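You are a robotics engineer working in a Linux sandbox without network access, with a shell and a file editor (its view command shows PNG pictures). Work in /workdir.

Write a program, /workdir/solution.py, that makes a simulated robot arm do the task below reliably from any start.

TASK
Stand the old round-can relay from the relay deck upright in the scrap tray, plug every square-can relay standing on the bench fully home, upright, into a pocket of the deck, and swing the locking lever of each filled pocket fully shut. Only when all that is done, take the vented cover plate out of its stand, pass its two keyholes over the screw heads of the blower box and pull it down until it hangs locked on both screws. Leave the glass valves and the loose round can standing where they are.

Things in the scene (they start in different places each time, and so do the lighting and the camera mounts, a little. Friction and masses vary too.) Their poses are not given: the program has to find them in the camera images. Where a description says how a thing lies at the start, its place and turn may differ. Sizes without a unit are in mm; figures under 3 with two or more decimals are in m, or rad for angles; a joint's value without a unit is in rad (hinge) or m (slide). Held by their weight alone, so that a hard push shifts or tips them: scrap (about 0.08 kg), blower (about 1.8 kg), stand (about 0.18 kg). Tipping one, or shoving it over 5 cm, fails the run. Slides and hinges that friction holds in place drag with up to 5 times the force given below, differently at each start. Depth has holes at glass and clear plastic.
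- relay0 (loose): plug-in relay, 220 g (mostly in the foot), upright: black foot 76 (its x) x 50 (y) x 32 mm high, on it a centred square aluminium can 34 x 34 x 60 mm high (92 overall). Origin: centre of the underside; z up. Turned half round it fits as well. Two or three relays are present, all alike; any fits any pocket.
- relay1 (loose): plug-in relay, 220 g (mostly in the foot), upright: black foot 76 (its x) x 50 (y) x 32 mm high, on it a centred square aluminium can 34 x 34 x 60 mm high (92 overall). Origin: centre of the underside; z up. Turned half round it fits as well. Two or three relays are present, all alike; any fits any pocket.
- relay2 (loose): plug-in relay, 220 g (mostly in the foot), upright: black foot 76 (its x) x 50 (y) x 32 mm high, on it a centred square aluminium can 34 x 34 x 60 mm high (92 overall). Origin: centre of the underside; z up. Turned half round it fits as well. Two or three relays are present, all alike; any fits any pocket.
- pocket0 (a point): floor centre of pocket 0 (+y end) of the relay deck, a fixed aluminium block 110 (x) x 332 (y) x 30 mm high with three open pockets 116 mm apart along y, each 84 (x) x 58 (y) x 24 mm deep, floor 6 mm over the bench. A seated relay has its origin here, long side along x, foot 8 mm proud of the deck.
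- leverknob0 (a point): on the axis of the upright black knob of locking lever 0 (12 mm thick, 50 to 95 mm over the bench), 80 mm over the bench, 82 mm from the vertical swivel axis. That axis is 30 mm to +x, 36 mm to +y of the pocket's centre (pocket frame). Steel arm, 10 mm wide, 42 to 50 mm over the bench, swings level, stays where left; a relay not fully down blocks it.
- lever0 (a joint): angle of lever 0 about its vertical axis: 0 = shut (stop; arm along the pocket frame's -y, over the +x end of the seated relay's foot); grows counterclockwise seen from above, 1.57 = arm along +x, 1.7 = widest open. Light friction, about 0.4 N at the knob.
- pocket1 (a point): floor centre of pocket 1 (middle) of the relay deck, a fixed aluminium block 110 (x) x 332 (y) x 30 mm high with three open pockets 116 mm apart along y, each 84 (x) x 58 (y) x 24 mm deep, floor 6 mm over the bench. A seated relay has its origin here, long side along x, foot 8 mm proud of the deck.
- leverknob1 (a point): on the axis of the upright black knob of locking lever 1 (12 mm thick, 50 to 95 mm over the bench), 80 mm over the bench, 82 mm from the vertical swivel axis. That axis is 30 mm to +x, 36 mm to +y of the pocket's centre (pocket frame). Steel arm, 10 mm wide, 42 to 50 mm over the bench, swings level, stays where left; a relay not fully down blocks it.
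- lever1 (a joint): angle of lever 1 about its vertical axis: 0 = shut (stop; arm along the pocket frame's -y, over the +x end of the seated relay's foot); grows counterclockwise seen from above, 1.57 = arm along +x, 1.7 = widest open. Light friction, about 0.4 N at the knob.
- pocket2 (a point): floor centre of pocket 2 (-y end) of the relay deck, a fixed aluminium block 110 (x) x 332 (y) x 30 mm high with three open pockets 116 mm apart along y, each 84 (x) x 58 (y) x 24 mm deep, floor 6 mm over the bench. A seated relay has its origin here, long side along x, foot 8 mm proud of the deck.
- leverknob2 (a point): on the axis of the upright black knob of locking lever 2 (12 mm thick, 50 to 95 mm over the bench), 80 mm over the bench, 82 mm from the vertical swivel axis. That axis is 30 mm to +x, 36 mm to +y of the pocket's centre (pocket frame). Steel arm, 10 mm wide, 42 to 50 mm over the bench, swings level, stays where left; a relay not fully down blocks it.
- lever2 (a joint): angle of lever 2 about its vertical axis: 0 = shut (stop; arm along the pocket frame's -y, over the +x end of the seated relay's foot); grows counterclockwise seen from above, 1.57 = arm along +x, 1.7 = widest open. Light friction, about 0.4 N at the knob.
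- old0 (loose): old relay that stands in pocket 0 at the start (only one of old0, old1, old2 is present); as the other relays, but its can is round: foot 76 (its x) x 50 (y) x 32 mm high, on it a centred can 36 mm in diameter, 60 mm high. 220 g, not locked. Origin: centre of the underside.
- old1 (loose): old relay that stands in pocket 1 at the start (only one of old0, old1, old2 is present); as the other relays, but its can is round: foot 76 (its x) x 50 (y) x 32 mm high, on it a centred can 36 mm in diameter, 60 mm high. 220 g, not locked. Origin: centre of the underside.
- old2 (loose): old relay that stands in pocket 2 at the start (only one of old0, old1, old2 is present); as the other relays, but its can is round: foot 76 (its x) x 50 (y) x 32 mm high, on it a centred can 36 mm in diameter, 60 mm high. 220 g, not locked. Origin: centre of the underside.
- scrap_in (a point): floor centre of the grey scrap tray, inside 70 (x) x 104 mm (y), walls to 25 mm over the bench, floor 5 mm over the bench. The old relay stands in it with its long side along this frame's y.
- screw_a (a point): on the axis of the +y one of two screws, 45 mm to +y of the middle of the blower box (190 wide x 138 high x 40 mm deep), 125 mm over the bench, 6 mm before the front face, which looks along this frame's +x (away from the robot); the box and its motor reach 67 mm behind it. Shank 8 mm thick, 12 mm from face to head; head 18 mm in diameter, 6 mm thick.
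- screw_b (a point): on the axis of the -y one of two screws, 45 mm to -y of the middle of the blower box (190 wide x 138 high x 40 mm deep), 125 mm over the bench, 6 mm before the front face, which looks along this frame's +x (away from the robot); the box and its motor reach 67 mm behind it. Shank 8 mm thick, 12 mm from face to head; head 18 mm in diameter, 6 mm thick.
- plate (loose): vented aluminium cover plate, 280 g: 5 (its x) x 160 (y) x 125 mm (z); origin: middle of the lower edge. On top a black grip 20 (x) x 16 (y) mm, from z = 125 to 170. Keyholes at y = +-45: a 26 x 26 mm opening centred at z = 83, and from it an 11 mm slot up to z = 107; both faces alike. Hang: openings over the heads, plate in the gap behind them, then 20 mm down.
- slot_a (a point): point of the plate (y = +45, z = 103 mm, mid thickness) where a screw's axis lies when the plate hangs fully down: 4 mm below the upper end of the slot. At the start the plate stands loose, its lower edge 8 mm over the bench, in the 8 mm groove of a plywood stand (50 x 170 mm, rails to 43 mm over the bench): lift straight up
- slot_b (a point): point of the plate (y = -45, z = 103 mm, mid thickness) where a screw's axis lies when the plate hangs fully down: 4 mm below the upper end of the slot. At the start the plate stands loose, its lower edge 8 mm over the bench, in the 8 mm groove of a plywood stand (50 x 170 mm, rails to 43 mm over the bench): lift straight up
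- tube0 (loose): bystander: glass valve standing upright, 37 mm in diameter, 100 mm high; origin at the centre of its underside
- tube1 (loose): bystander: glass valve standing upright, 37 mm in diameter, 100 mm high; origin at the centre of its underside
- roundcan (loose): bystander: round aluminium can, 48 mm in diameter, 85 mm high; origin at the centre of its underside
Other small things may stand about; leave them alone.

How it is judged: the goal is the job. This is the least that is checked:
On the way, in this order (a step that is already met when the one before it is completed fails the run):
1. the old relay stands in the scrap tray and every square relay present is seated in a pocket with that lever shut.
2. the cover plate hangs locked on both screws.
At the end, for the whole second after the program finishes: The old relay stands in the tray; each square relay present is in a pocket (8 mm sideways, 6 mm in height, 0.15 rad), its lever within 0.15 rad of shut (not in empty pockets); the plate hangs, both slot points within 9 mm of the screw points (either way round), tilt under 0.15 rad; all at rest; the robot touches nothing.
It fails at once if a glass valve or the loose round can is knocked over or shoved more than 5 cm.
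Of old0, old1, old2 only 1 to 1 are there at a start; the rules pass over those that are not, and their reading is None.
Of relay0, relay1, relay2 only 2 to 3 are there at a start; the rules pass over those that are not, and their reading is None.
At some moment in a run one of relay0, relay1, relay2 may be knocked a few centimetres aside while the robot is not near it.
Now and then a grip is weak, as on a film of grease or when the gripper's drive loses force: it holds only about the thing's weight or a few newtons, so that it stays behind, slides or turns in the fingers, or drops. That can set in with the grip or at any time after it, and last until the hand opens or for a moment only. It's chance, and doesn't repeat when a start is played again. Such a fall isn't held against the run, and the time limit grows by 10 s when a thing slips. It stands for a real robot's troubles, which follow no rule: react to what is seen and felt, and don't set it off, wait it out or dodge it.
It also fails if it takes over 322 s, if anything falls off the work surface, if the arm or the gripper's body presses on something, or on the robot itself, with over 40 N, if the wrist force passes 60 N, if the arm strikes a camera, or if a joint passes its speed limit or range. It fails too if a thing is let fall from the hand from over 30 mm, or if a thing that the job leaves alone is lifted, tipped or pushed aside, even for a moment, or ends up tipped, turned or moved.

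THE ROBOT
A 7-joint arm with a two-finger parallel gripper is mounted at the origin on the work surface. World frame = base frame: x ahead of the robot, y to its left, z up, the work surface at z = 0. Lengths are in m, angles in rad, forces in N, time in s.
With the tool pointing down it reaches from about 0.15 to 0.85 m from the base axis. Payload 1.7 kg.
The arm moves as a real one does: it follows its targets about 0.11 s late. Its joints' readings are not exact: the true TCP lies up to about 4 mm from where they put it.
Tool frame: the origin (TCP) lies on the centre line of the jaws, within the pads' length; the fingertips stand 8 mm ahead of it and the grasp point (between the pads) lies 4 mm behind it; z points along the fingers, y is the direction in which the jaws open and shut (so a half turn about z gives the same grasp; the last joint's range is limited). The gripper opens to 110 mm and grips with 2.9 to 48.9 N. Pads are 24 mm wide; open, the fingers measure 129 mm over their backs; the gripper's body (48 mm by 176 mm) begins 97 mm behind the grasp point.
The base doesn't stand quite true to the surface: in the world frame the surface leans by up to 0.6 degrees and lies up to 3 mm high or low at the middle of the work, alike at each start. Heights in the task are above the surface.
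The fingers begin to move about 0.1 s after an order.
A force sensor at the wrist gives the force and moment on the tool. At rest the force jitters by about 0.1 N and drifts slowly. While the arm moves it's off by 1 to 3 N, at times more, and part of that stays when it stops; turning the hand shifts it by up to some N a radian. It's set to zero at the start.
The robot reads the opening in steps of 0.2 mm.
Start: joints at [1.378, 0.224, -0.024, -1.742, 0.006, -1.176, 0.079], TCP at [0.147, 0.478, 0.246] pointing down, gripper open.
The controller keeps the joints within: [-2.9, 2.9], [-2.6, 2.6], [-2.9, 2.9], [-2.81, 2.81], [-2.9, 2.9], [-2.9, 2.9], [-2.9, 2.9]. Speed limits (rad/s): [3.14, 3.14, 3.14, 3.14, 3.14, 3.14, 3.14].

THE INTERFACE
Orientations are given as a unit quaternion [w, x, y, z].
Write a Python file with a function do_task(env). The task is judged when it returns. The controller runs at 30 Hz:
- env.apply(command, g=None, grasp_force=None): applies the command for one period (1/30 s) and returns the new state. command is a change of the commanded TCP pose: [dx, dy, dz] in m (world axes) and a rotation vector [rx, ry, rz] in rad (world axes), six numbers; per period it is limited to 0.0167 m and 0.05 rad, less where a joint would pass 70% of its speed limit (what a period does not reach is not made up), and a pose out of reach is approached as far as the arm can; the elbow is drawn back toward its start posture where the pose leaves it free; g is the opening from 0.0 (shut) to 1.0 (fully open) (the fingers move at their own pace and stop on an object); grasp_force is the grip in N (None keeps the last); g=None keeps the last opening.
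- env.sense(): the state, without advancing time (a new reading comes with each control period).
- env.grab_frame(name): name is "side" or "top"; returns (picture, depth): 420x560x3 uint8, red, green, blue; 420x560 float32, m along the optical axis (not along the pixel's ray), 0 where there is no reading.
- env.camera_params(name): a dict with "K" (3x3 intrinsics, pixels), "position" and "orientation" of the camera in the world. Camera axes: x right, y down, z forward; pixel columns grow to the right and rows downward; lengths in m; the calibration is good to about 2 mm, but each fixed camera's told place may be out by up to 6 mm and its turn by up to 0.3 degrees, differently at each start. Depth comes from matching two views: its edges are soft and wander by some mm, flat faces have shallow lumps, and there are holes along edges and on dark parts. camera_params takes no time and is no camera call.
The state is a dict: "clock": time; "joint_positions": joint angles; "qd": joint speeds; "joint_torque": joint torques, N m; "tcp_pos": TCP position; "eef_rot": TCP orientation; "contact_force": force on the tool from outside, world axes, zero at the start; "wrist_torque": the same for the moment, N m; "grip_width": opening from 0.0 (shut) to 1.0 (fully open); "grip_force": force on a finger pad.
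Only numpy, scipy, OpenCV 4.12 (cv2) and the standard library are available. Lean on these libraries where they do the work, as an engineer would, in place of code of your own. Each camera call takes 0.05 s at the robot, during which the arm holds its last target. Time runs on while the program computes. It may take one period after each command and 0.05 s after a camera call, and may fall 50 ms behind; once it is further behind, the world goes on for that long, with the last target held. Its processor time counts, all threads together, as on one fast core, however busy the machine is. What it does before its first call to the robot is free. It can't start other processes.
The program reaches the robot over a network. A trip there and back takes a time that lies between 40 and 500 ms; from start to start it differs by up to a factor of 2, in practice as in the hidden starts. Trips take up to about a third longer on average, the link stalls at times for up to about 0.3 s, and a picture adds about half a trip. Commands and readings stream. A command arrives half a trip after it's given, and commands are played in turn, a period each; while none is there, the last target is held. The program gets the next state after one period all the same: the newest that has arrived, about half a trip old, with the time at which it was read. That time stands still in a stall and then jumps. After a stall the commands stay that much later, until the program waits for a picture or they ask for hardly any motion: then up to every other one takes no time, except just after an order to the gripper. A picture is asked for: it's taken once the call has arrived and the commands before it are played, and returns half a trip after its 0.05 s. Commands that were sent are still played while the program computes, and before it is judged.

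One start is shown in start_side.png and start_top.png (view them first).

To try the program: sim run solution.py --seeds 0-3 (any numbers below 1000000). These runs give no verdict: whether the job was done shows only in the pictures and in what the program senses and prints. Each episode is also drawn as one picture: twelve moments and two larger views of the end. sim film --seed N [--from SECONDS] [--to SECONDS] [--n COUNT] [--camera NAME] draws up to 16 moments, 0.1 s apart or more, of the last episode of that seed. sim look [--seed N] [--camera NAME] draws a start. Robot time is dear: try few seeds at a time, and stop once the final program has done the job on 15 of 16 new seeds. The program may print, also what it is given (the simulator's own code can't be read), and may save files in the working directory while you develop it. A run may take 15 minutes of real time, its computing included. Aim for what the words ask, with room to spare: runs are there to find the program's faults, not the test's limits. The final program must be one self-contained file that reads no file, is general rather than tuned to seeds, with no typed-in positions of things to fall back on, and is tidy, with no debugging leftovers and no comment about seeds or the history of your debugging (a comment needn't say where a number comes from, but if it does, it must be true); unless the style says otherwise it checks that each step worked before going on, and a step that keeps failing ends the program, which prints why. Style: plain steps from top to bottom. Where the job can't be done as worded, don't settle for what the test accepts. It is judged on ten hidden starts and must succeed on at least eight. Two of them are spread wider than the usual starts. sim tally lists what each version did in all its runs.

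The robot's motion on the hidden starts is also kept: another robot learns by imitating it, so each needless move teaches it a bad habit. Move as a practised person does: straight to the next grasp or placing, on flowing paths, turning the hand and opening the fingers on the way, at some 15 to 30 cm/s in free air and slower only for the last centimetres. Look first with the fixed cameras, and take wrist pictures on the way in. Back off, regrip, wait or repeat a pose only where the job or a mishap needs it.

View /workdir/start_side.png

View /workdir/start_top.png

```bash
cd /workdir; ls -la; sim --help; sim run --help; sim look --help; sim film --help; nproc; python3 -c "import numpy, scipy, cv2; print(numpy.__version__, scipy.__version__, cv2.__version__)"; python3 -c "import matplotlib"
```

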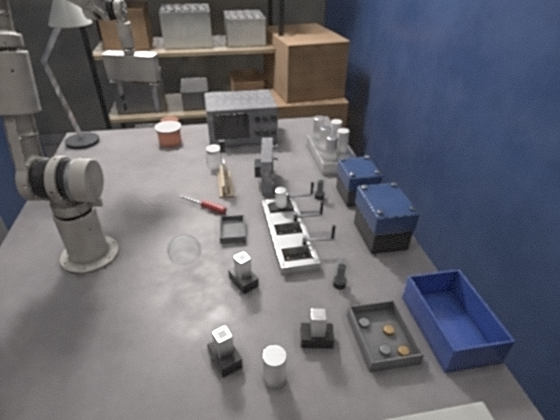

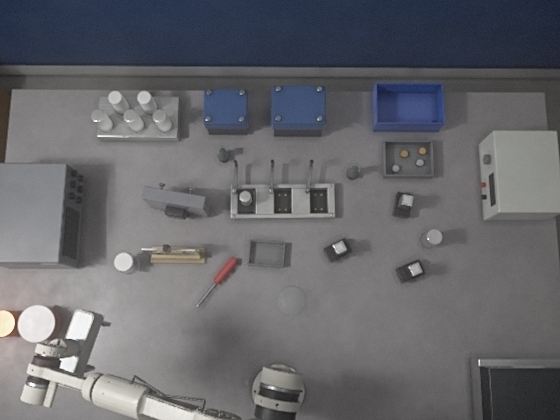

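```text
total 612
drwxr-xr-x  3 agent agent   4096 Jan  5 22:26 .
drwxr-xr-x 23 root  root    4096 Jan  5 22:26 ..
drwxr-xr-x  2 agent agent   4096 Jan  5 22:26 pics
-rw-r--r--  1 agent agent 327409 Jan  1  1970 start_side.png
-rw-r--r--  1 agent agent 283717 Jan  1  1970 start_top.png
usage: sim [-h] {run,look,film,tally} ...

positional arguments:
  {run,look,film,tally}

options:
  -h, --help            show this help message and exit
usage: sim run [-h] [--seeds SEEDS] [--film] program

positional arguments:
  program

options:
  -h, --help     show this help message and exit
  --seeds SEEDS
  --film
usage: sim look [-h] [--seed SEED] [--camera CAMERA]

options:
  -h, --help       show this help message and exit
  --seed SEED
  --camera CAMERA
usage: sim film [-h] [--seed SEED] [--from START] [--to STOP] [--n N]
                [--camera CAMERA]

options:
  -h, --help       show this help message and exit
  --seed SEED
  --from START
  --to STOP
  --n N
  --camera CAMERA
4
2.3.5 1.16.1 4.12.0
Traceback (most recent call last):
  File "<string>", line 1, in <module>
    import matplotlib
ModuleNotFoundError: No module named 'matplotlib'
```

```bash
cd /workdir; mkdir -p data; cat > dump.py <<'E'
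import numpy as np, pickle, time, os
def do_task(env):
    d={'s':env.sense()}
    for n in ('top','side'):
        d[n+'_p']=env.camera_params(n)
        d[n]=[]
        for i in range(4):
            d[n].append(env.grab_frame(n)); print(env.sense()['clock'])
    print(d['s'],d['top_p'],d['side_p'])
    pickle.dump(d,open('data/d_%d.pkl'%time.time_ns(),'wb'))
E
sim run dump.py --seeds 0-1; ls -la data pics
```

```text
seed 0: ran (2.78 s)
  peaks (forces smoothed over 0.04 s; joint_speed as a share of its limit): {'wrist_N': 0.02, 'joint_speed': 0.0}
  printed:
    0.1417
    0.3333
    0.5167
    0.7
    0.8833
    1.0667
    1.25
    1.4333
    {'clock': 0.0, 'joint_positions': array([ 1.37769073,  0.22426972, -0.02381763, -1.74244654,  0.00580535,
           -1.17580238,  0.07922905]), 'qd': array([-0.00066173, -0.00017656, -0.00040293,  0.00034115,  0.00044202,
            0.00036622, -0.00025726]), 'joint_torque': array([-1.49521820e-01, -1.86623510e+01, -8.48633574e-01,  1.17829447e+01,
           -4.80145479e-01,  1.69601187e-02,  5.50076439e-03]), 'tcp_pos': array([0.14664899, 0.47793886, 0.24611124]), 'eef_rot': array([ 2.59072482e-04,  8.04180416e-01,  5.94385122e-01, -3.43643664e-04]), 'contact_force': array([0., 0., 0.]), 'wrist_torque': array([-0.00270068, -0.0017469 , -0.00406226]), 'grip_force': 0.0, 'grip_width': 1.0001178176545225} {'K': array([[574.35794122,   0.        , 288.1773474 ],
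           [  0.        , 574.35794122, 213.12069656],
           [  0.        ,   0.        ,   1.        ]]), 'position': array([ 0.2218618 , -0.02688956,  1.82417315]), 'orientation': array([ 0.06704942, -0.70132095,  0.70678458, -0.06410035])} {'K': array([[393.49916316,   0.        , 278.88185909],
           [  0.        , 393.49916316, 215.29479138],
           [  0.        ,   0.        ,   1.        ]]), 'position': array([ 0.40392135, -0.9391701 ,  0.75546913]), 'orientation': array([-0.45895853,  0.88502433, -0.06952073,  0.03543827])}
seed 1: ran (2.48 s)
  peaks (forces smoothed over 0.04 s; joint_speed as a share of its limit): {'wrist_N': 0.02, 'joint_speed': 0.0}
  printed:
    0.1167
    0.2583
    0.4083
    0.5583
    0.7083
    0.85
    1.0
    1.1417
    {'clock': 0.0, 'joint_positions': array([ 1.37770943,  0.22428685, -0.0238437 , -1.74246515,  0.00581063,
           -1.17575293,  0.07919209]), 'qd': array([-5.71557875e-04,  5.24501549e-05,  7.73587333e-04,  8.74624644e-04,
            5.19428202e-04, -1.01866817e-04, -8.05906095e-05]), 'joint_torque': array([-1.48719034e-01, -1.86563775e+01, -8.45761900e-01,  1.17900554e+01,
           -4.74824370e-01,  1.92543573e-02,  5.40723560e-03]), 'tcp_pos': array([0.14665187, 0.47794283, 0.24609592]), 'eef_rot': array([ 2.55045538e-04,  8.04172069e-01,  5.94396420e-01, -3.37958826e-04]), 'contact_force': array([0., 0., 0.]), 'wrist_torque': array([ 0.00400868, -0.00917166,  0.00271353]), 'grip_force': 0.0, 'grip_width': 1.0001178176545225} {'K': array([[574.35794122,   0.        , 288.1773474 ],
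           [  0.        , 574.35794122, 213.12069656],
           [  0.        ,   0.        ,   1.        ]]), 'position': array([ 0.20451692, -0.0164283 ,  1.84542062]), 'orientation': array([ 0.07066682, -0.69647179,  0.71122422, -0.06397936])} {'K': array([[393.49916316,   0.        , 278.88185909],
           [  0.        , 393.49916316, 215.29479138],
           [  0.        ,   0.        ,   1.        ]]), 'position': array([ 0.40359818, -0.92491725,  0.76996554]), 'orientation': array([-0.4536937 ,  0.88664781, -0.08560105,  0.02627082])}
2 run
data:
total 25744
drwxr-xr-x 2 agent agent     4096 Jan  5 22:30 .
drwxr-xr-x 4 agent agent     4096 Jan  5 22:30 ..
-rw-r--r-- 1 agent agent 13173321 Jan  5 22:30 d_1799188214662424620.pkl
-rw-r--r-- 1 agent agent 13173321 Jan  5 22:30 d_1799188214722193606.pkl

pics:
total 8
drwxr-xr-x 2 agent agent 4096 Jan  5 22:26 .
drwxr-xr-x 4 agent agent 4096 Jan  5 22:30 ..
```

```bash
cd /workdir; cat > dump.py <<'E'
import numpy as np, pickle, time, os
def do_task(env):
    d={'s':env.sense()}
    for n in ('top','side'):
        d[n+'_p']=env.camera_params(n)
        d[n]=[]
        for i in range(3):
            d[n].append(env.grab_frame(n))
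    print(env.sense()['clock'])
    pickle.dump(d,open('data/new.pkl','wb'))
E
f=(data/d_*); mv ${f[0]} data/x0.pkl; mv ${f[1]} data/x1.pkl
python3 - <<'E'
import pickle,os
for i in (0,1):
    d=pickle.load(open(f'data/x{i}.pkl','rb')); os.rename(f'data/x{i}.pkl','data/s%d.pkl'%(0 if d['top_p']['position'][0]>0.22 else 1))
E
for s in 2 3 4 5 6 7 8 9 10 11; do sim run dump.py --seeds $s | grep -A1 printed | tail -1; mv data/new.pkl data/s$s.pkl; done; ls data pics
cat > v.py <<'E'
import pickle,numpy as np,cv2
ims=[pickle.load(open(f'data/s{i}.pkl','rb'))['top'][0][0][60:370,40:520,::-1] for i in range(12)]
cv2.imwrite('o.png',np.vstack([np.hstack(ims[i:i+3]) for i in range(0,12,3)]))
E
python3 v.py
```

View /workdir/o.png

```text
    0.8167
    0.9417
    0.875
    0.9833
    1.0917
    0.8333
    1.1417
    1.0333
    0.8417
    0.775
data:
s0.pkl
s1.pkl
s10.pkl
s11.pkl
s2.pkl
s3.pkl
s4.pkl
s5.pkl
s6.pkl
s7.pkl
s8.pkl
s9.pkl

pics:
```

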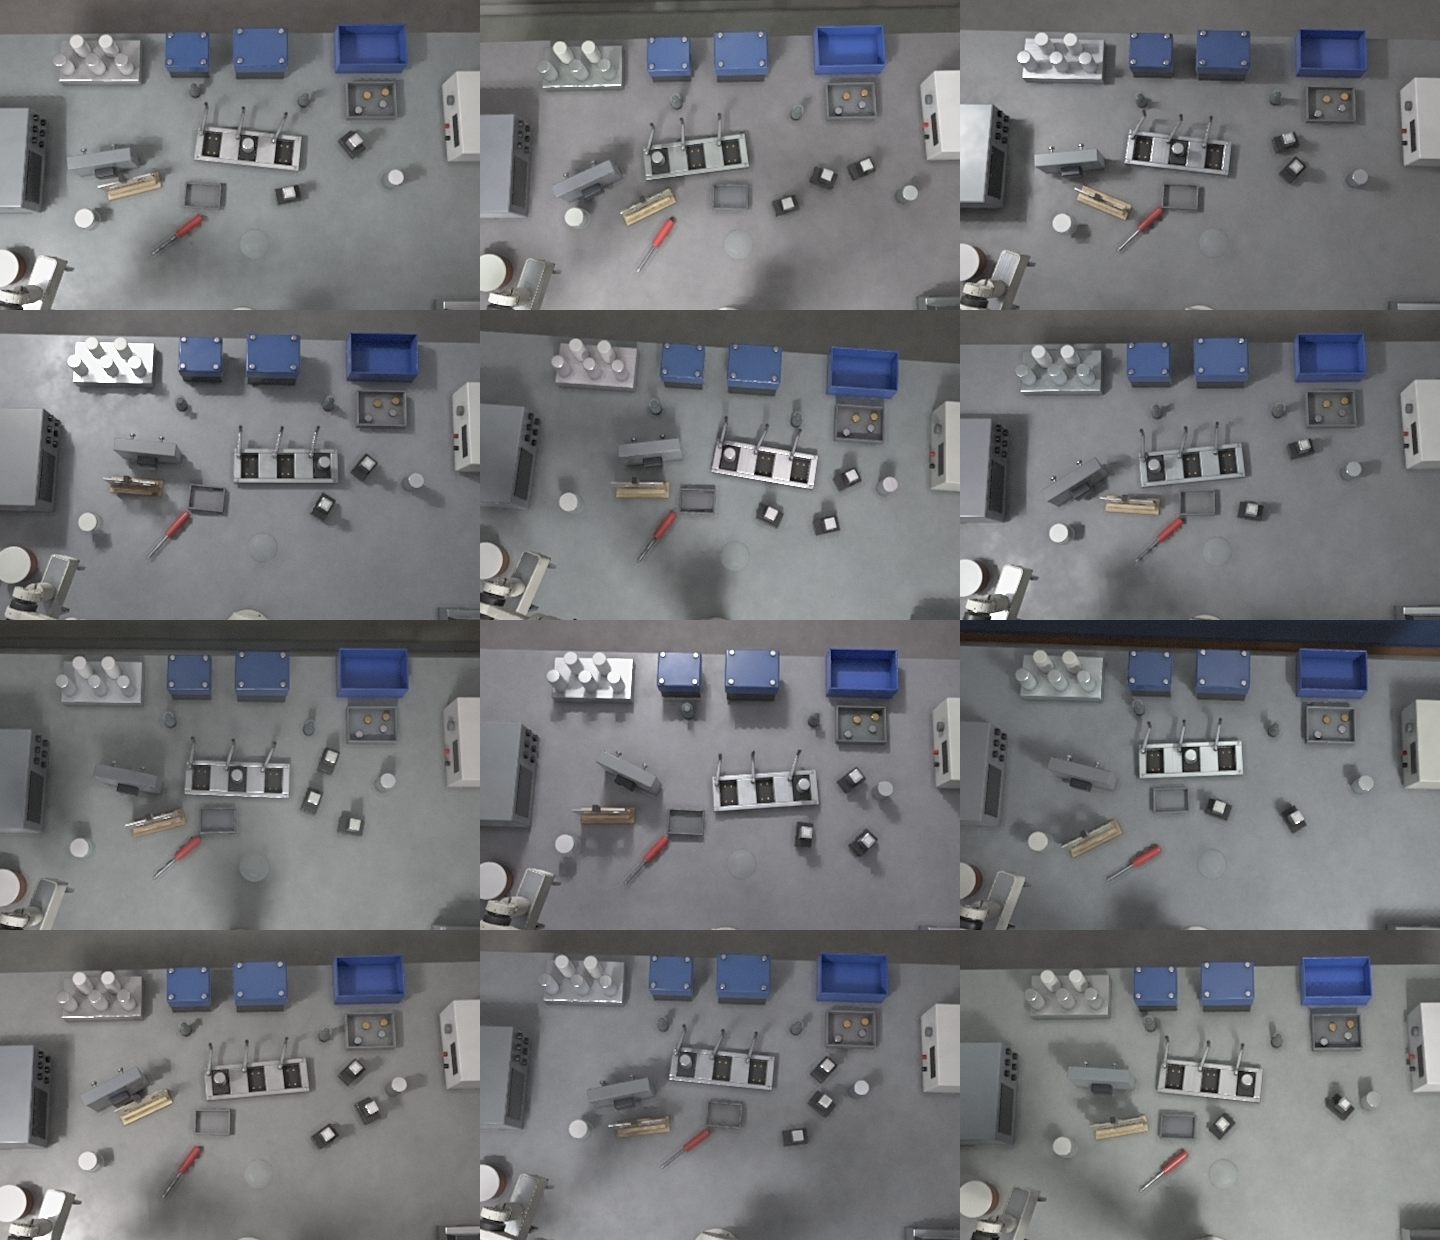

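```bash
cd /workdir; cat > v.py <<'E'
import pickle,numpy as np,cv2,sys
from scipy.spatial.transform import Rotation as R
d=pickle.load(open(f'data/s{sys.argv[1]}.pkl','rb'))
for n,crop,z in (('top',(130,300,90,470),4),('side',(110,400,140,400),3)):
    p=d[n+'_p'];K=p['K'];Rm=R.from_quat(p['orientation'],scalar_first=True).as_matrix()
    im=np.mean([f[0] for f in d[n]],0).astype(np.uint8);D=d[n][0][1]
    v,u=np.mgrid[:420,:560]
    P=(np.dstack([(u-K[0,2])/K[0,0]*D,(v-K[1,2])/K[1,1]*D,D])@Rm.T+p['position'])
    h=cv2.applyColorMap(np.clip((P[...,2]+.02)/.2*255,0,255).astype(np.uint8),cv2.COLORMAP_TURBO);h[D==0]=0
    m=(abs(P[...,2])<.02)&(D>0)&(P[...,0]>.1)&(P[...,0]<.7)&(abs(P[...,1])<.5)
    A=np.c_[P[m][:,:2],np.ones(m.sum())];c=np.linalg.lstsq(A,P[m][:,2],rcond=None)[0];print(c,np.std(A@c-P[m][:,2]), np.std((D-d[n][1][1])[m&(d[n][1][1]>0)]), np.std(d[n][0][0].astype(float)-d[n][1][0]))
    a,b,c,e=crop
    o=[cv2.resize(im[a:b,c:e,::-1],None,fx=z,fy=z,interpolation=cv2.INTER_CUBIC),cv2.resize(h[a:b,c:e],None,fx=z,fy=z,interpolation=cv2.INTER_NEAREST)]
    cv2.imwrite(n+'.png',np.vstack(o) if n=='top' else np.hstack(o))
E
python3 v.py 0;python3 v.py 2; python3 v.py 1
```

View /workdir/top.png

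View /workdir/side.png

```text
[-0.00484029  0.00672226  0.01071433] 0.005876190347146812 0.0072699846 2.1067704529754976
[-0.00607936  0.00832905  0.00427581] 0.00456514515839337 0.0042615803 3.596770781632816
[-0.00041913  0.00364984  0.01102495] 0.005582220366151891 0.007121394 2.175268945208254
[ 0.00214821  0.00941608 -0.00055158] 0.004331316601768654 0.0044726883 3.514831032956098
[-0.00128769  0.00910781  0.00035886] 0.007136267760905059 0.0077427737 2.073430313493185
[-0.00059406  0.00751855 -0.00242454] 0.005316805179976258 0.0043167872 3.1423406264150224
```

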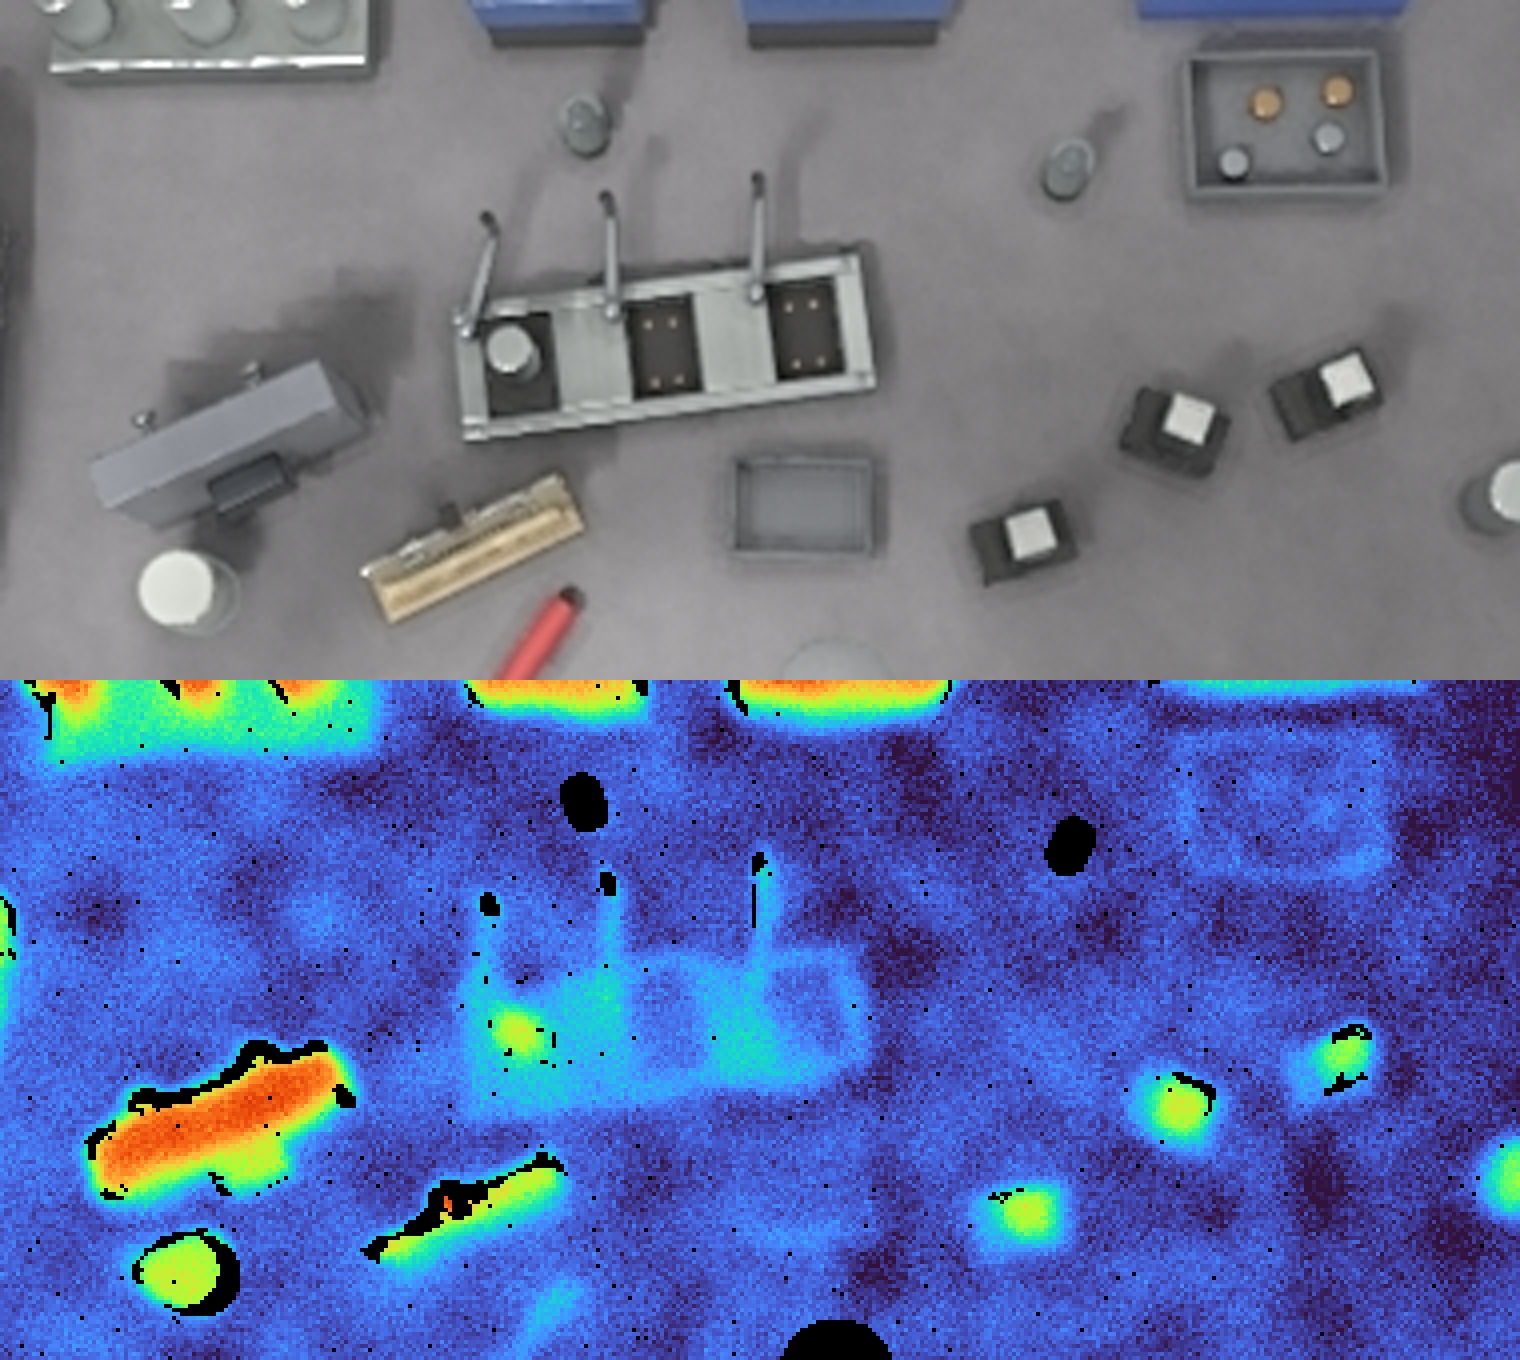

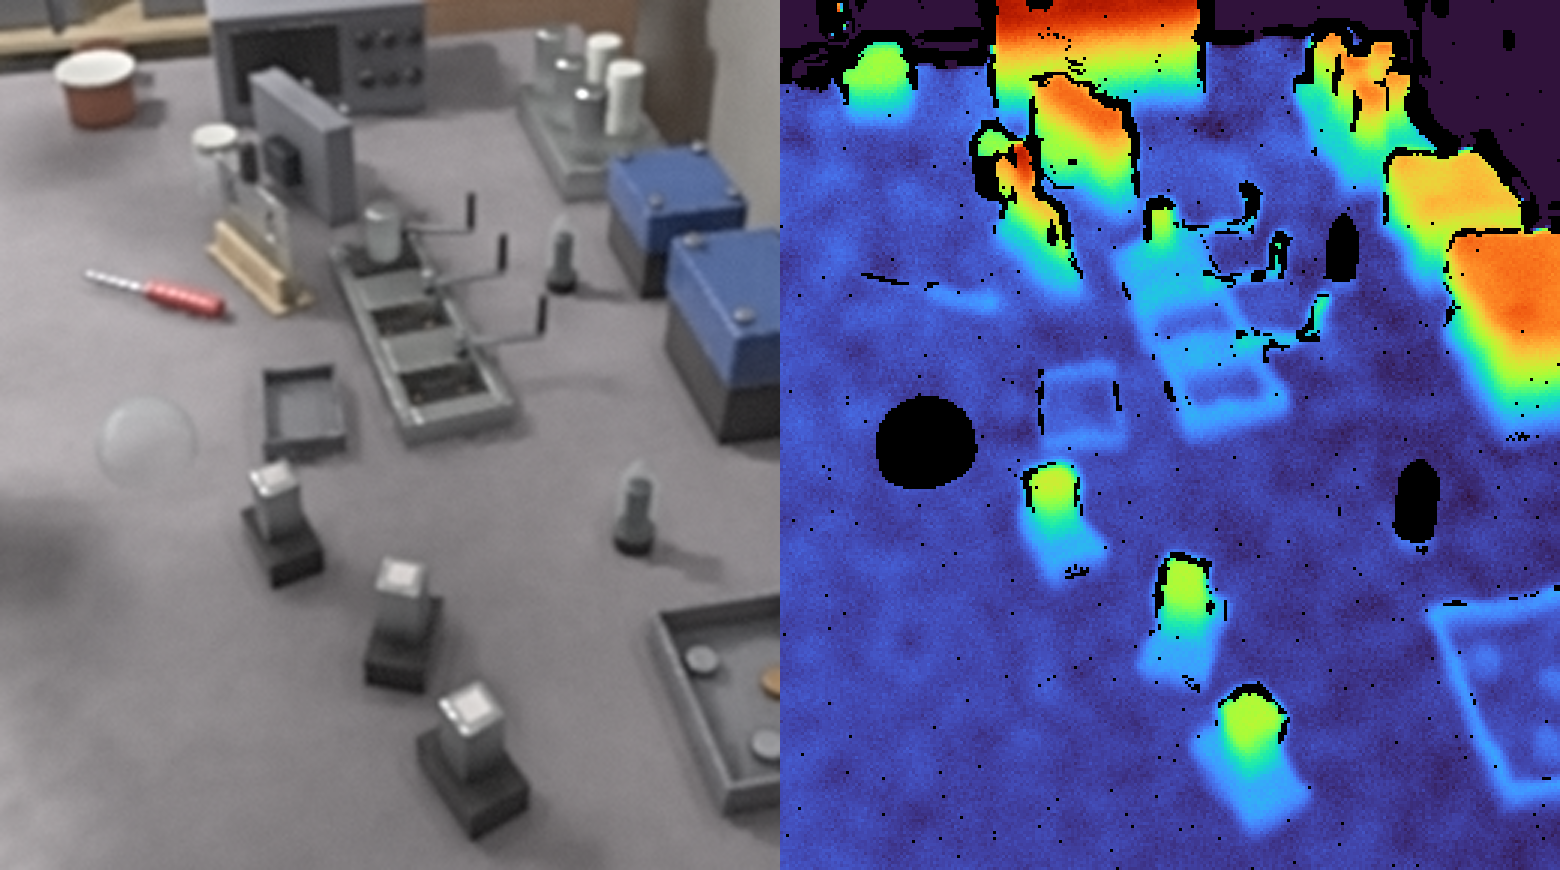

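```bash
cd /workdir; cat > probe.py <<'E'
import numpy as np, pickle
from scipy.spatial.transform import Rotation as R
def do_task(env):
    s=env.sense(); C={'p':s['tcp_pos'].copy(),'r':R.from_quat(s['eef_rot'],scalar_first=True)}
    log=[];shots=[]
    def down(yaw): return R.from_euler('z',yaw)*R.from_euler('x',np.pi)
    def step(p,r,g=None):
        s=env.apply(np.r_[p-C['p'],(r*C['r'].inv()).as_rotvec()],g); C['p']=p;C['r']=r; log.append((p,s)); return s
    def go(p,r,g=None):
        p=np.array(p);p0,r0=C['p'],C['r'];w=(r*r0.inv()).as_rotvec()
        n=int(30*max(np.linalg.norm(p-p0)/.2,np.linalg.norm(w)/.8,.5))
        for i in range(1,n+1):
            t=i/n;t=t*t*(3-2*t);step(p0+(p-p0)*t,R.from_rotvec(w*t)*r0,g)
        for i in range(12): s=step(p,r)
        print(np.round(s['tcp_pos']-p,4),np.round(s['contact_force'],2),np.round(s['joint_positions'],2))
    def shot():
        shots.append({'top':env.grab_frame('top'),'side':env.grab_frame('side'),'s':env.sense()})
    shot()
    go([.48,.12,.22],down(0),.6);shot()
    go([.48,.12,.13],down(0),.6);shot()
    go([.48,-.1,.15],down(1.57),.6);shot()
    go([.45,-.5,.35],down(1.57),.6);shot()
    go([.45,-.5,.35],down(0),.6);shot()
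    go([.45,-.5,.35],down(-.8),0);shot()
    go([.45,-.5,.35],down(-1.57),0);shot()
    for xy in ([.25,-.3],[.58,-.3],[.6,.36]):
        go([*C['p'][:2],.22],down(0),0)
        go([*xy,.22],down(0),0)
        go([*xy,.022],down(0),0); f0=env.sense()['contact_force'][2]
        for i in range(100):
            s=step(C['p']-[0,0,.0003],C['r']); f=s['contact_force'][2]-f0
            if f>1: print('  ',round(s['clock'],2),round(C['p'][2],4),round(s['tcp_pos'][2],4),round(f,1))
            if f>4:break
        for i in range(10):
            s=step(C['p'],C['r']);print('  ',round(s['clock'],2),round(C['p'][2],4),round(s['tcp_pos'][2],4),round(s['contact_force'][2]-f0,1))
        shot()
    pickle.dump((shots,log,{n:env.camera_params(n) for n in('top','side')}),open('data/probe.pkl','wb'))
E
sim run probe.py --seeds 1
python3 - <<'E'
import pickle,numpy as np,cv2
sh,_,_=pickle.load(open('data/probe.pkl','rb'))
ims=[sh[i][n][0][...,::-1] for i,n in [(0,'side'),(2,'side'),(3,'side'),(0,'top'),(2,'top'),(3,'top'),(4,'side'),(5,'side'),(6,'side'),(7,'side'),(10,'side'),(10,'top')]]
cv2.imwrite('o.png',np.vstack([np.hstack(ims[i:i+3]) for i in range(0,12,3)]))
E
```

View /workdir/o.png

```text
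seed 1: ran (41.41 s, 0.08 s of it while the program computed)
  peaks (forces smoothed over 0.04 s; joint_speed as a share of its limit): {'wrist_N': 25.97, 'joint_speed': 0.48}
  printed:
    [0.0004 0.0007 0.0004] [-0.9   0.21 -0.06] [ 0.6   0.3  -0.32 -1.74  0.1  -1.12  0.24]
    [0.0004 0.0002 0.0007] [-0.78  0.13  0.05] [ 0.51  0.38 -0.23 -1.86  0.11 -0.91  0.23]
    [0.0001 0.     0.0005] [ 0.08  0.42 -0.02] [-0.12  0.3   0.01 -1.9  -0.   -0.94 -1.69]
    [0.0005 0.     0.0003] [0.18 0.23 0.09] [-0.79  0.53  0.02 -1.05 -0.01 -1.56 -2.34]
    [0.     0.0003 0.0003] [-0.93  0.15  0.24] [-0.72  0.55 -0.1  -1.03  0.05 -1.56 -0.81]
    [ 0.0005 -0.      0.0002] [-0.93  0.53  0.33] [-0.71  0.55 -0.12 -1.03  0.06 -1.56 -0.01]
    [0.0002 0.0002 0.0003] [-0.95  1.03 -0.23] [-0.7   0.56 -0.13 -1.02  0.07 -1.56  0.75]
    [-0.0007  0.0002  0.0001] [-0.84 -0.02  0.08] [-0.89  0.55  0.18 -1.33 -0.1  -1.27 -0.7 ]
    [ 0.0001 -0.      0.0004] [-0.68  0.25 -0.01] [-0.77  0.03  0.01 -2.04  0.   -1.08 -0.77]
    [-0.0002  0.0003  0.0002] [-0.9  -0.02  0.16] [-0.75  0.37 -0.02 -2.24  0.02 -0.53 -0.79]
       23.2 0.0076 0.0097 8.1
       23.23 0.0076 0.0097 18.3
       23.27 0.0076 0.0097 18.6
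       23.3 0.0076 0.0097 21.9
       23.33 0.0076 0.0097 26.3
       23.37 0.0076 0.0097 26.7
       23.4 0.0076 0.0097 25.9
       23.43 0.0076 0.0097 25.8
       23.47 0.0076 0.0097 25.9
       23.5 0.0076 0.0097 25.3
       23.53 0.0076 0.0097 25.2
    [-0.0003  0.0005 -0.0004] [-0.59  0.08  0.14] [-0.68  0.04 -0.09 -2.02  0.01 -1.08 -0.77]
    [ 0.0001  0.0006 -0.0004] [-0.81 -0.01  0.05] [-0.48  0.52  0.11 -1.38 -0.06 -1.25 -0.37]
    [-0.0001 -0.      0.0005] [-0.84 -0.03 -0.03] [-0.46  0.72  0.07 -1.55 -0.06 -0.87 -0.36]
       30.57 0.0049 0.007 5.3
       30.6 0.0049 0.007 5.8
       30.63 0.0049 0.007 7.3
       30.67 0.0049 0.007 9.5
       30.7 0.0049 0.007 10.7
       30.73 0.0049 0.007 10.7
       30.77 0.0049 0.007 10.4
       30.8 0.0049 0.007 10.4
       30.83 0.0049 0.007 10.3
       30.87 0.0049 0.007 10.1
       30.9 0.0049 0.007 10.0
    [-0.0003  0.0002  0.0001] [-0.85 -0.01  0.09] [-0.46  0.52  0.08 -1.37 -0.04 -1.25 -0.38]
    [ 0.0002 -0.0004  0.0006] [-0.97 -0.17  0.18] [ 0.49  0.6   0.18 -1.23 -0.11 -1.31  0.67]
    [-0.0003 -0.0004 -0.0001] [-0.76  0.17  0.11] [ 0.53  0.79  0.12 -1.41 -0.11 -0.95  0.68]
       39.3 0.0079 0.0103 5.2
       39.33 0.0079 0.0103 5.9
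       39.37 0.0079 0.0103 7.3
       39.4 0.0079 0.0103 9.0
       39.43 0.0079 0.0103 9.8
       39.47 0.0079 0.0103 9.8
       39.5 0.0079 0.0103 9.7
       39.53 0.0079 0.0103 9.8
       39.57 0.0079 0.0103 9.8
       39.6 0.0079 0.0103 9.8
       39.63 0.0079 0.0103 9.8
seed 1 drawn, picture: /workdir/pics/film_13_1.png
1 run
```

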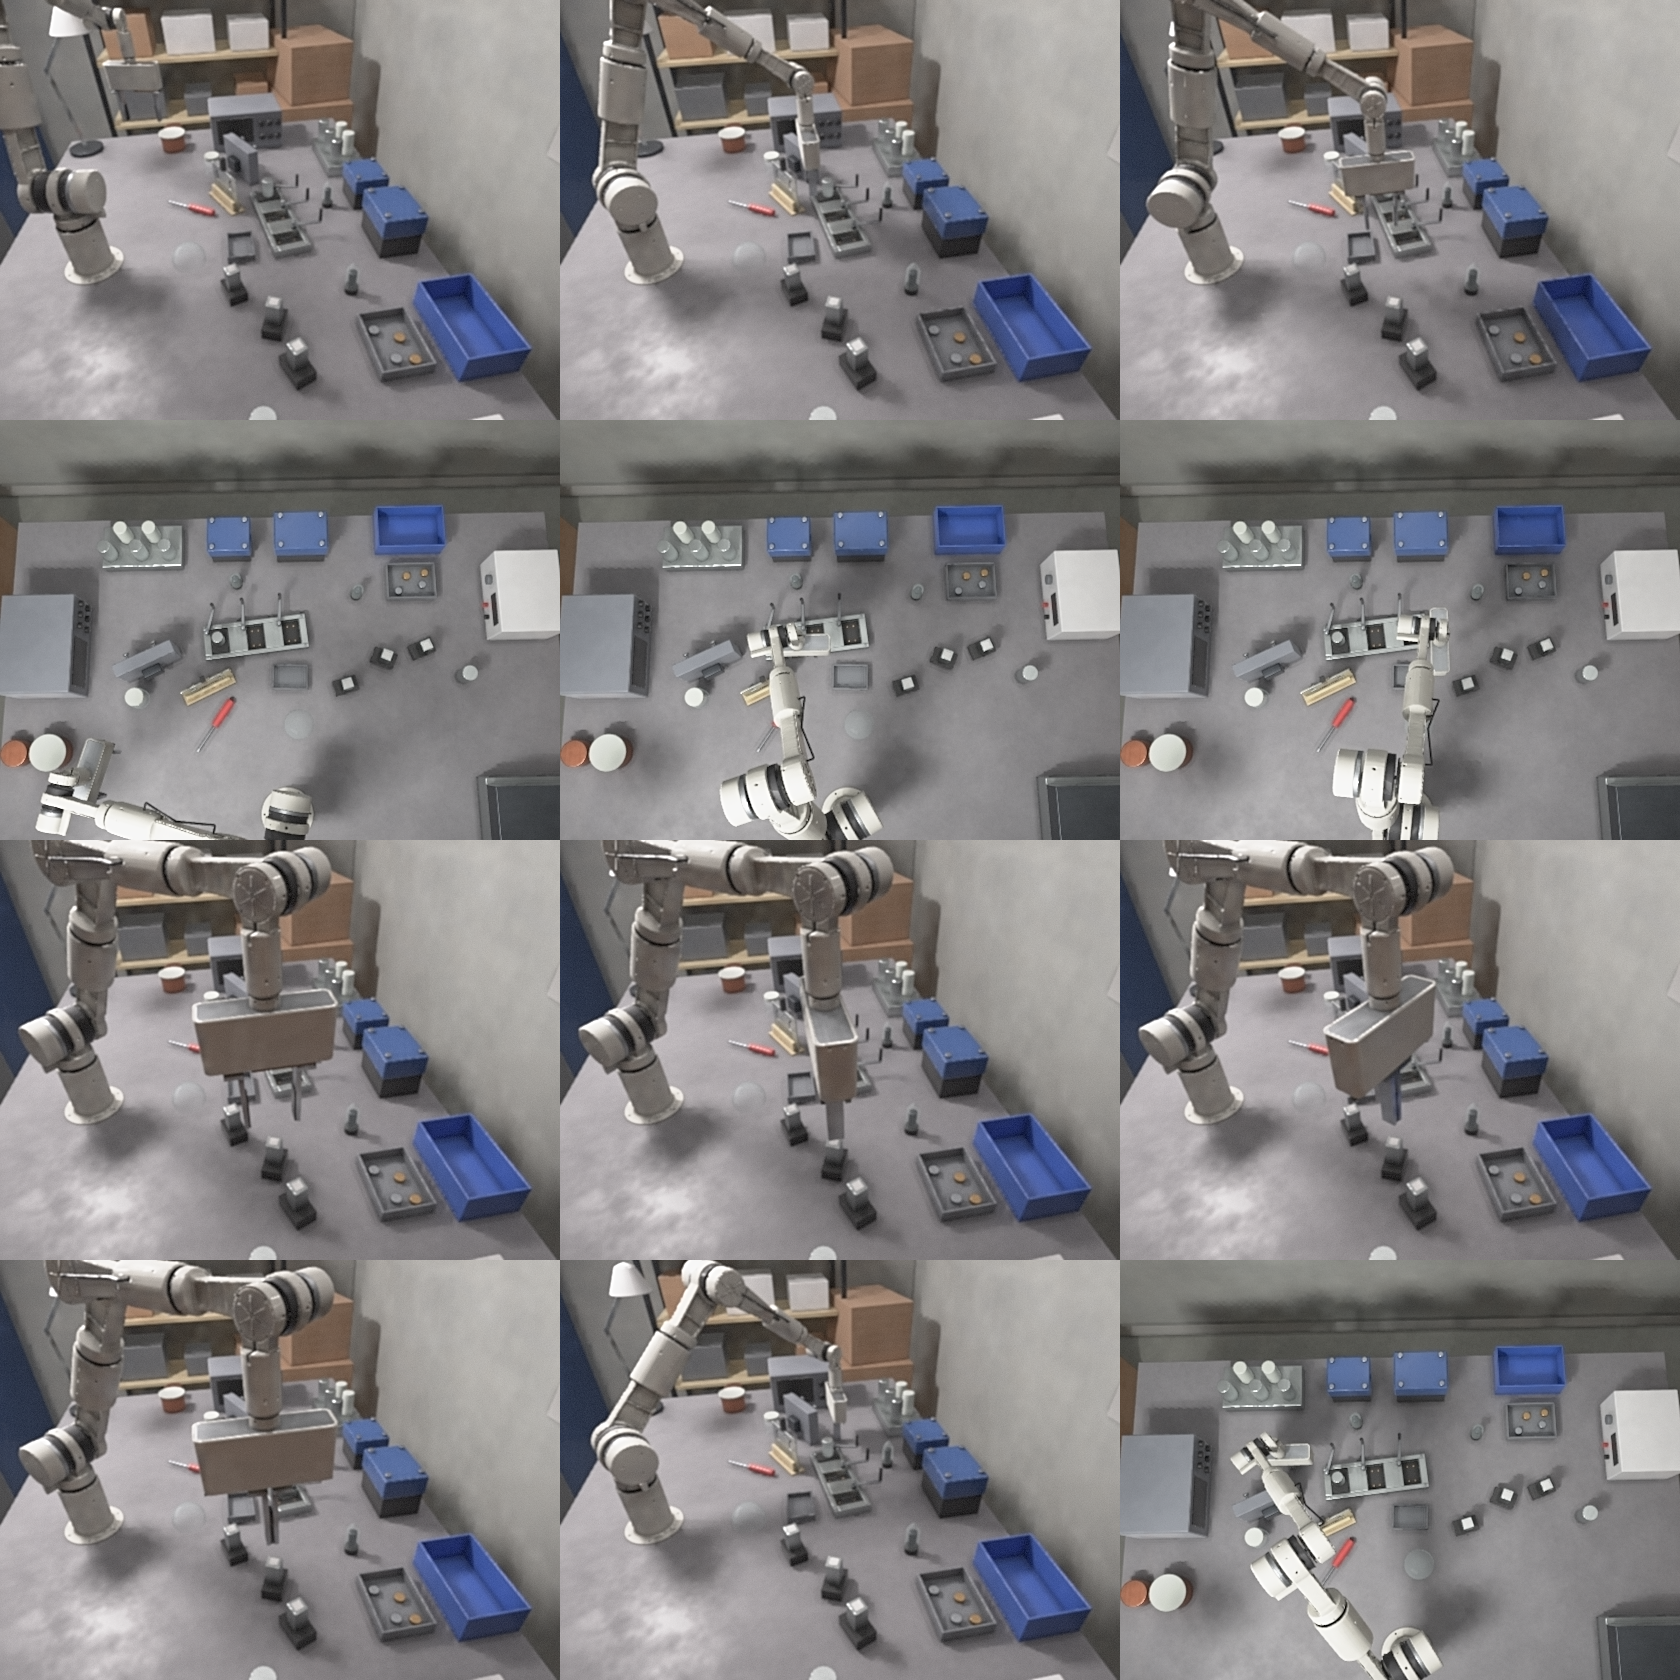

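```bash
cd /workdir; python3 - <<'E'
import pickle,numpy as np,cv2
sh,_,_=pickle.load(open('data/probe.pkl','rb'))
def c(im,x,y,s): return cv2.resize(im[y:y+s,x:x+s,::-1],(520,520),interpolation=cv2.INTER_CUBIC)
def a(i,n): return np.mean([f[0] for f in pickle.load(open(f'data/s{i}.pkl','rb'))[n]],0).astype(np.uint8)
ims=[c(sh[4]['side'][0],175,125,180),c(sh[5]['side'][0],175,125,180),c(sh[7]['side'][0],175,125,180),
c(sh[3]['top'][0],260,170,100),c(sh[2]['top'][0],180,170,100),c(sh[3]['side'][0],200,125,120),
c(a(8,'side'),185,110,130),c(a(7,'side'),185,110,130),c(a(7,'top'),120,170,130)]
cv2.imwrite('o.png',np.vstack([np.hstack(ims[i:i+3]) for i in range(0,9,3)]))
E
```

View /workdir/o.png

View /workdir/pics/film_13_1.png

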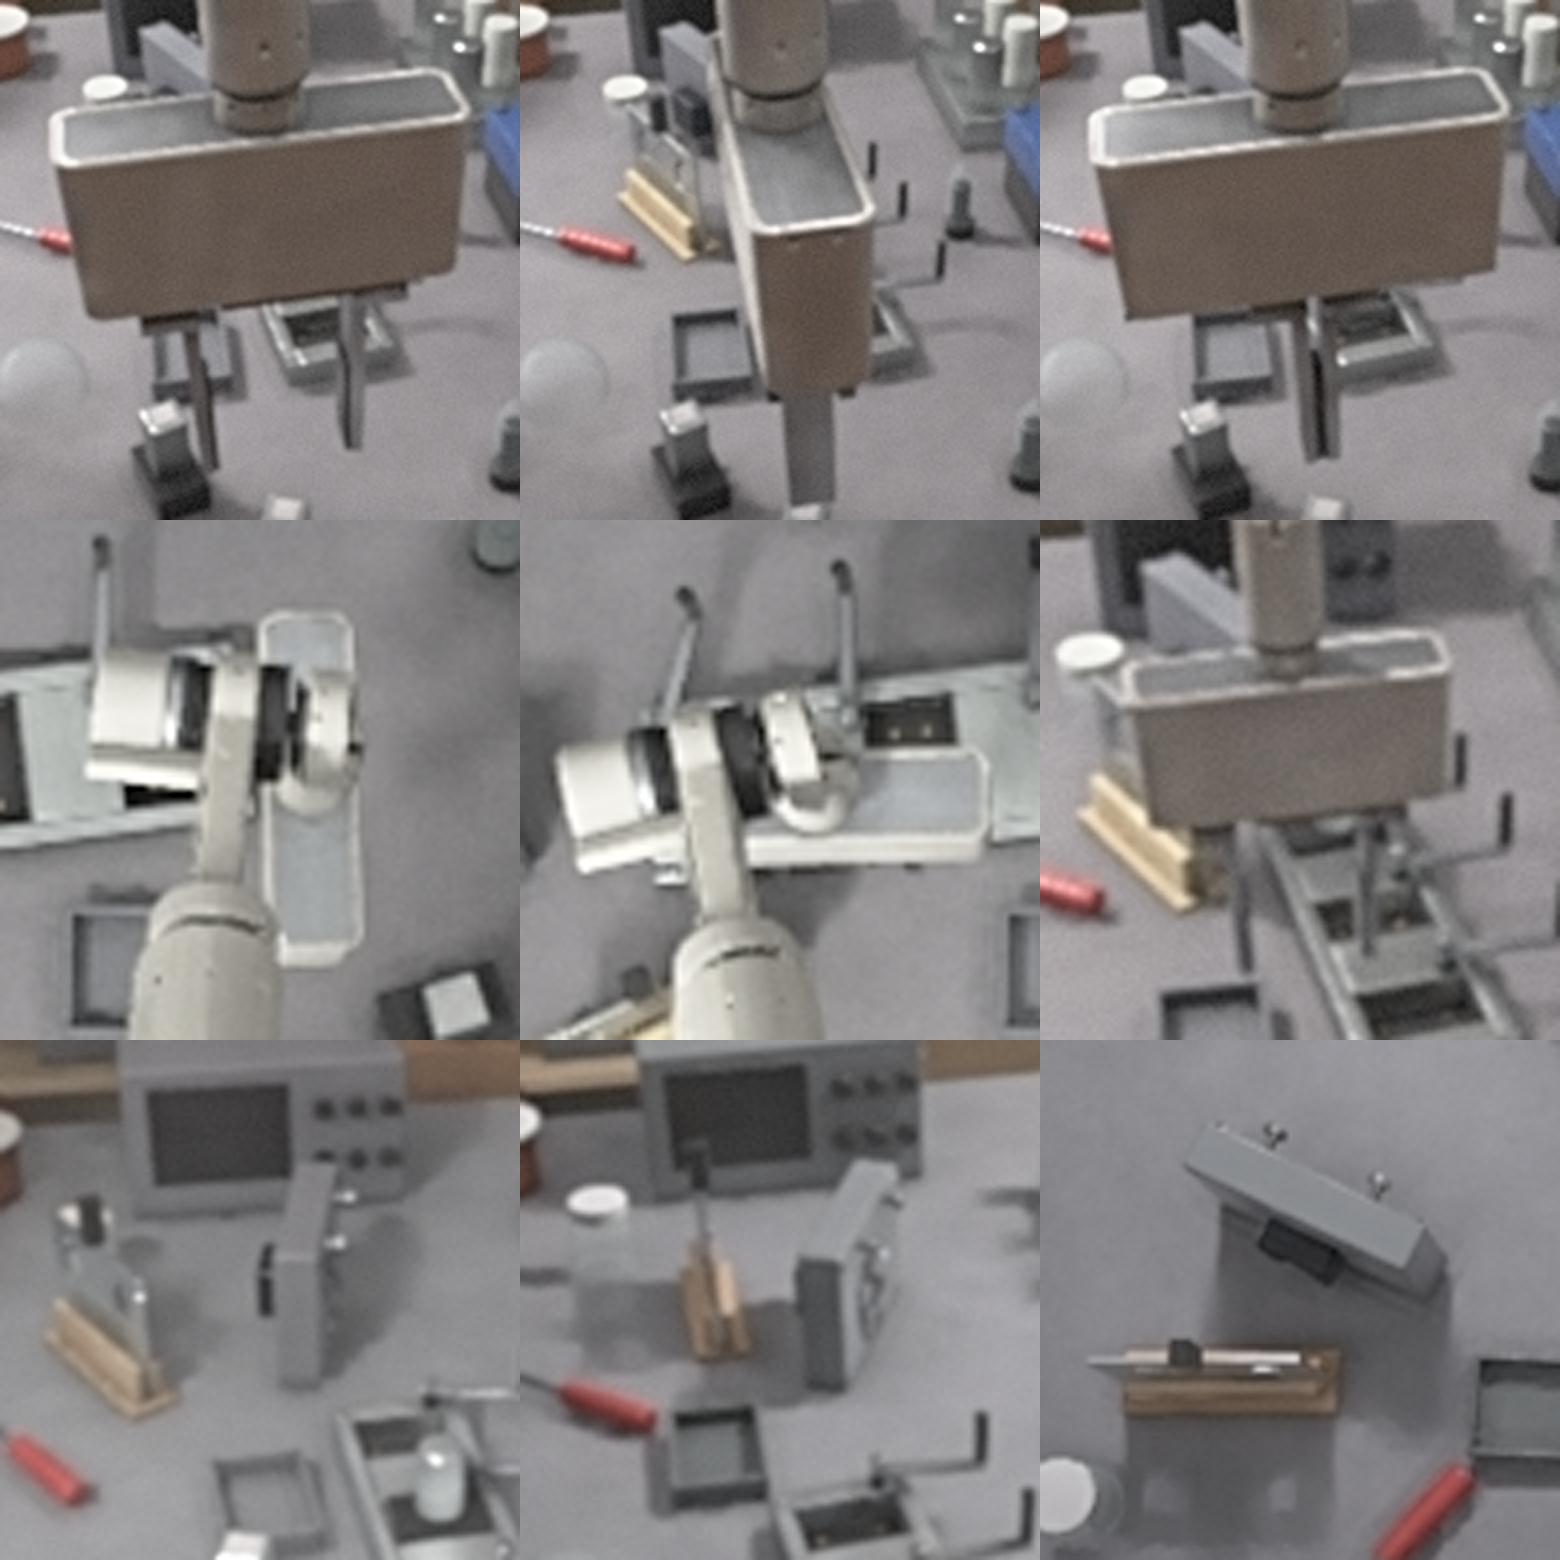

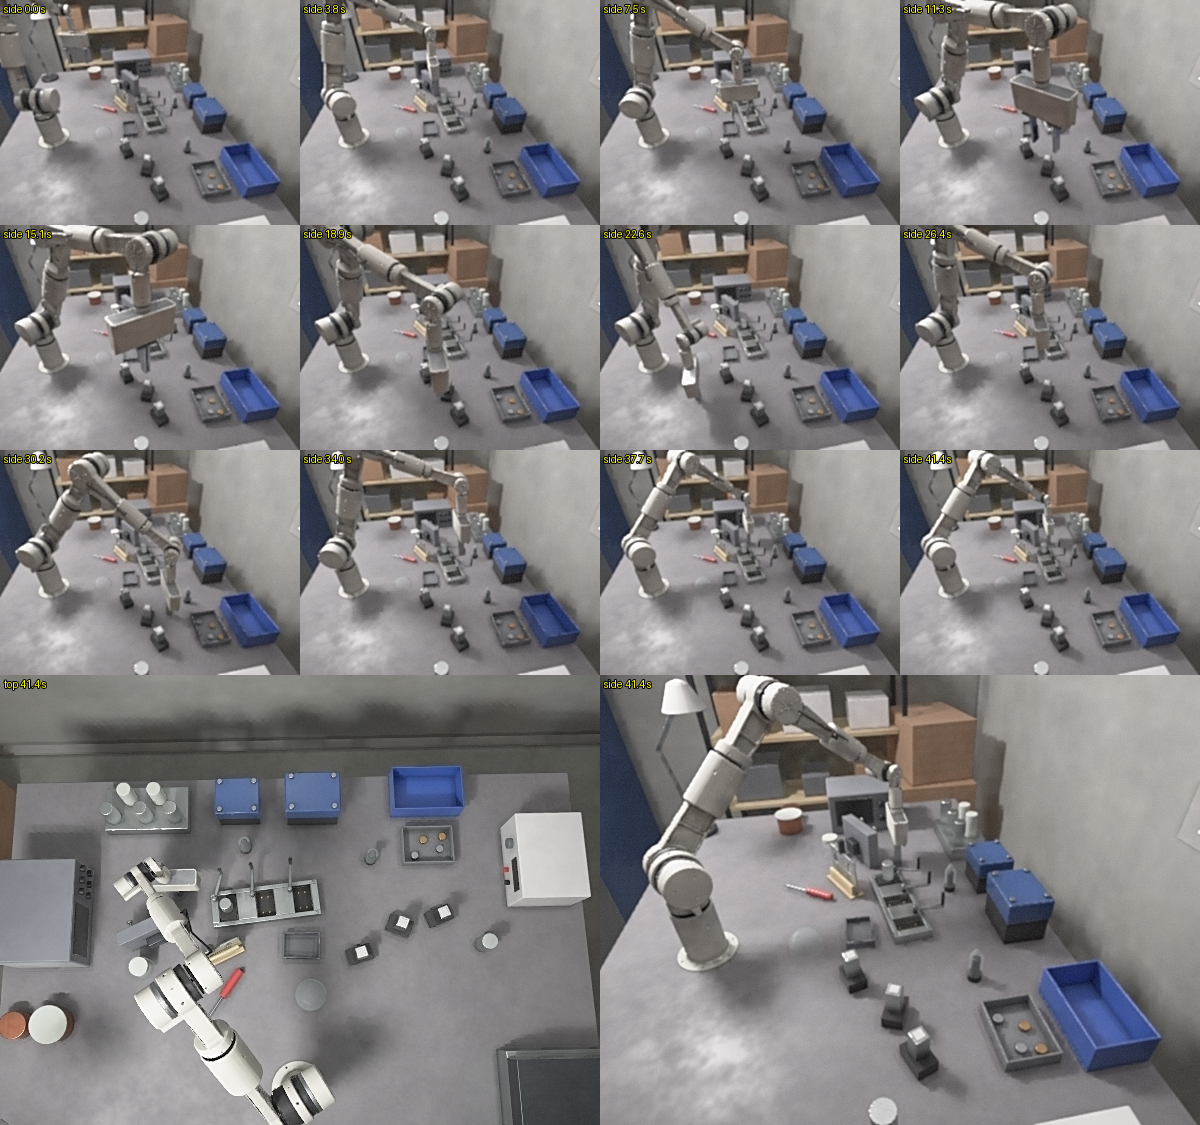

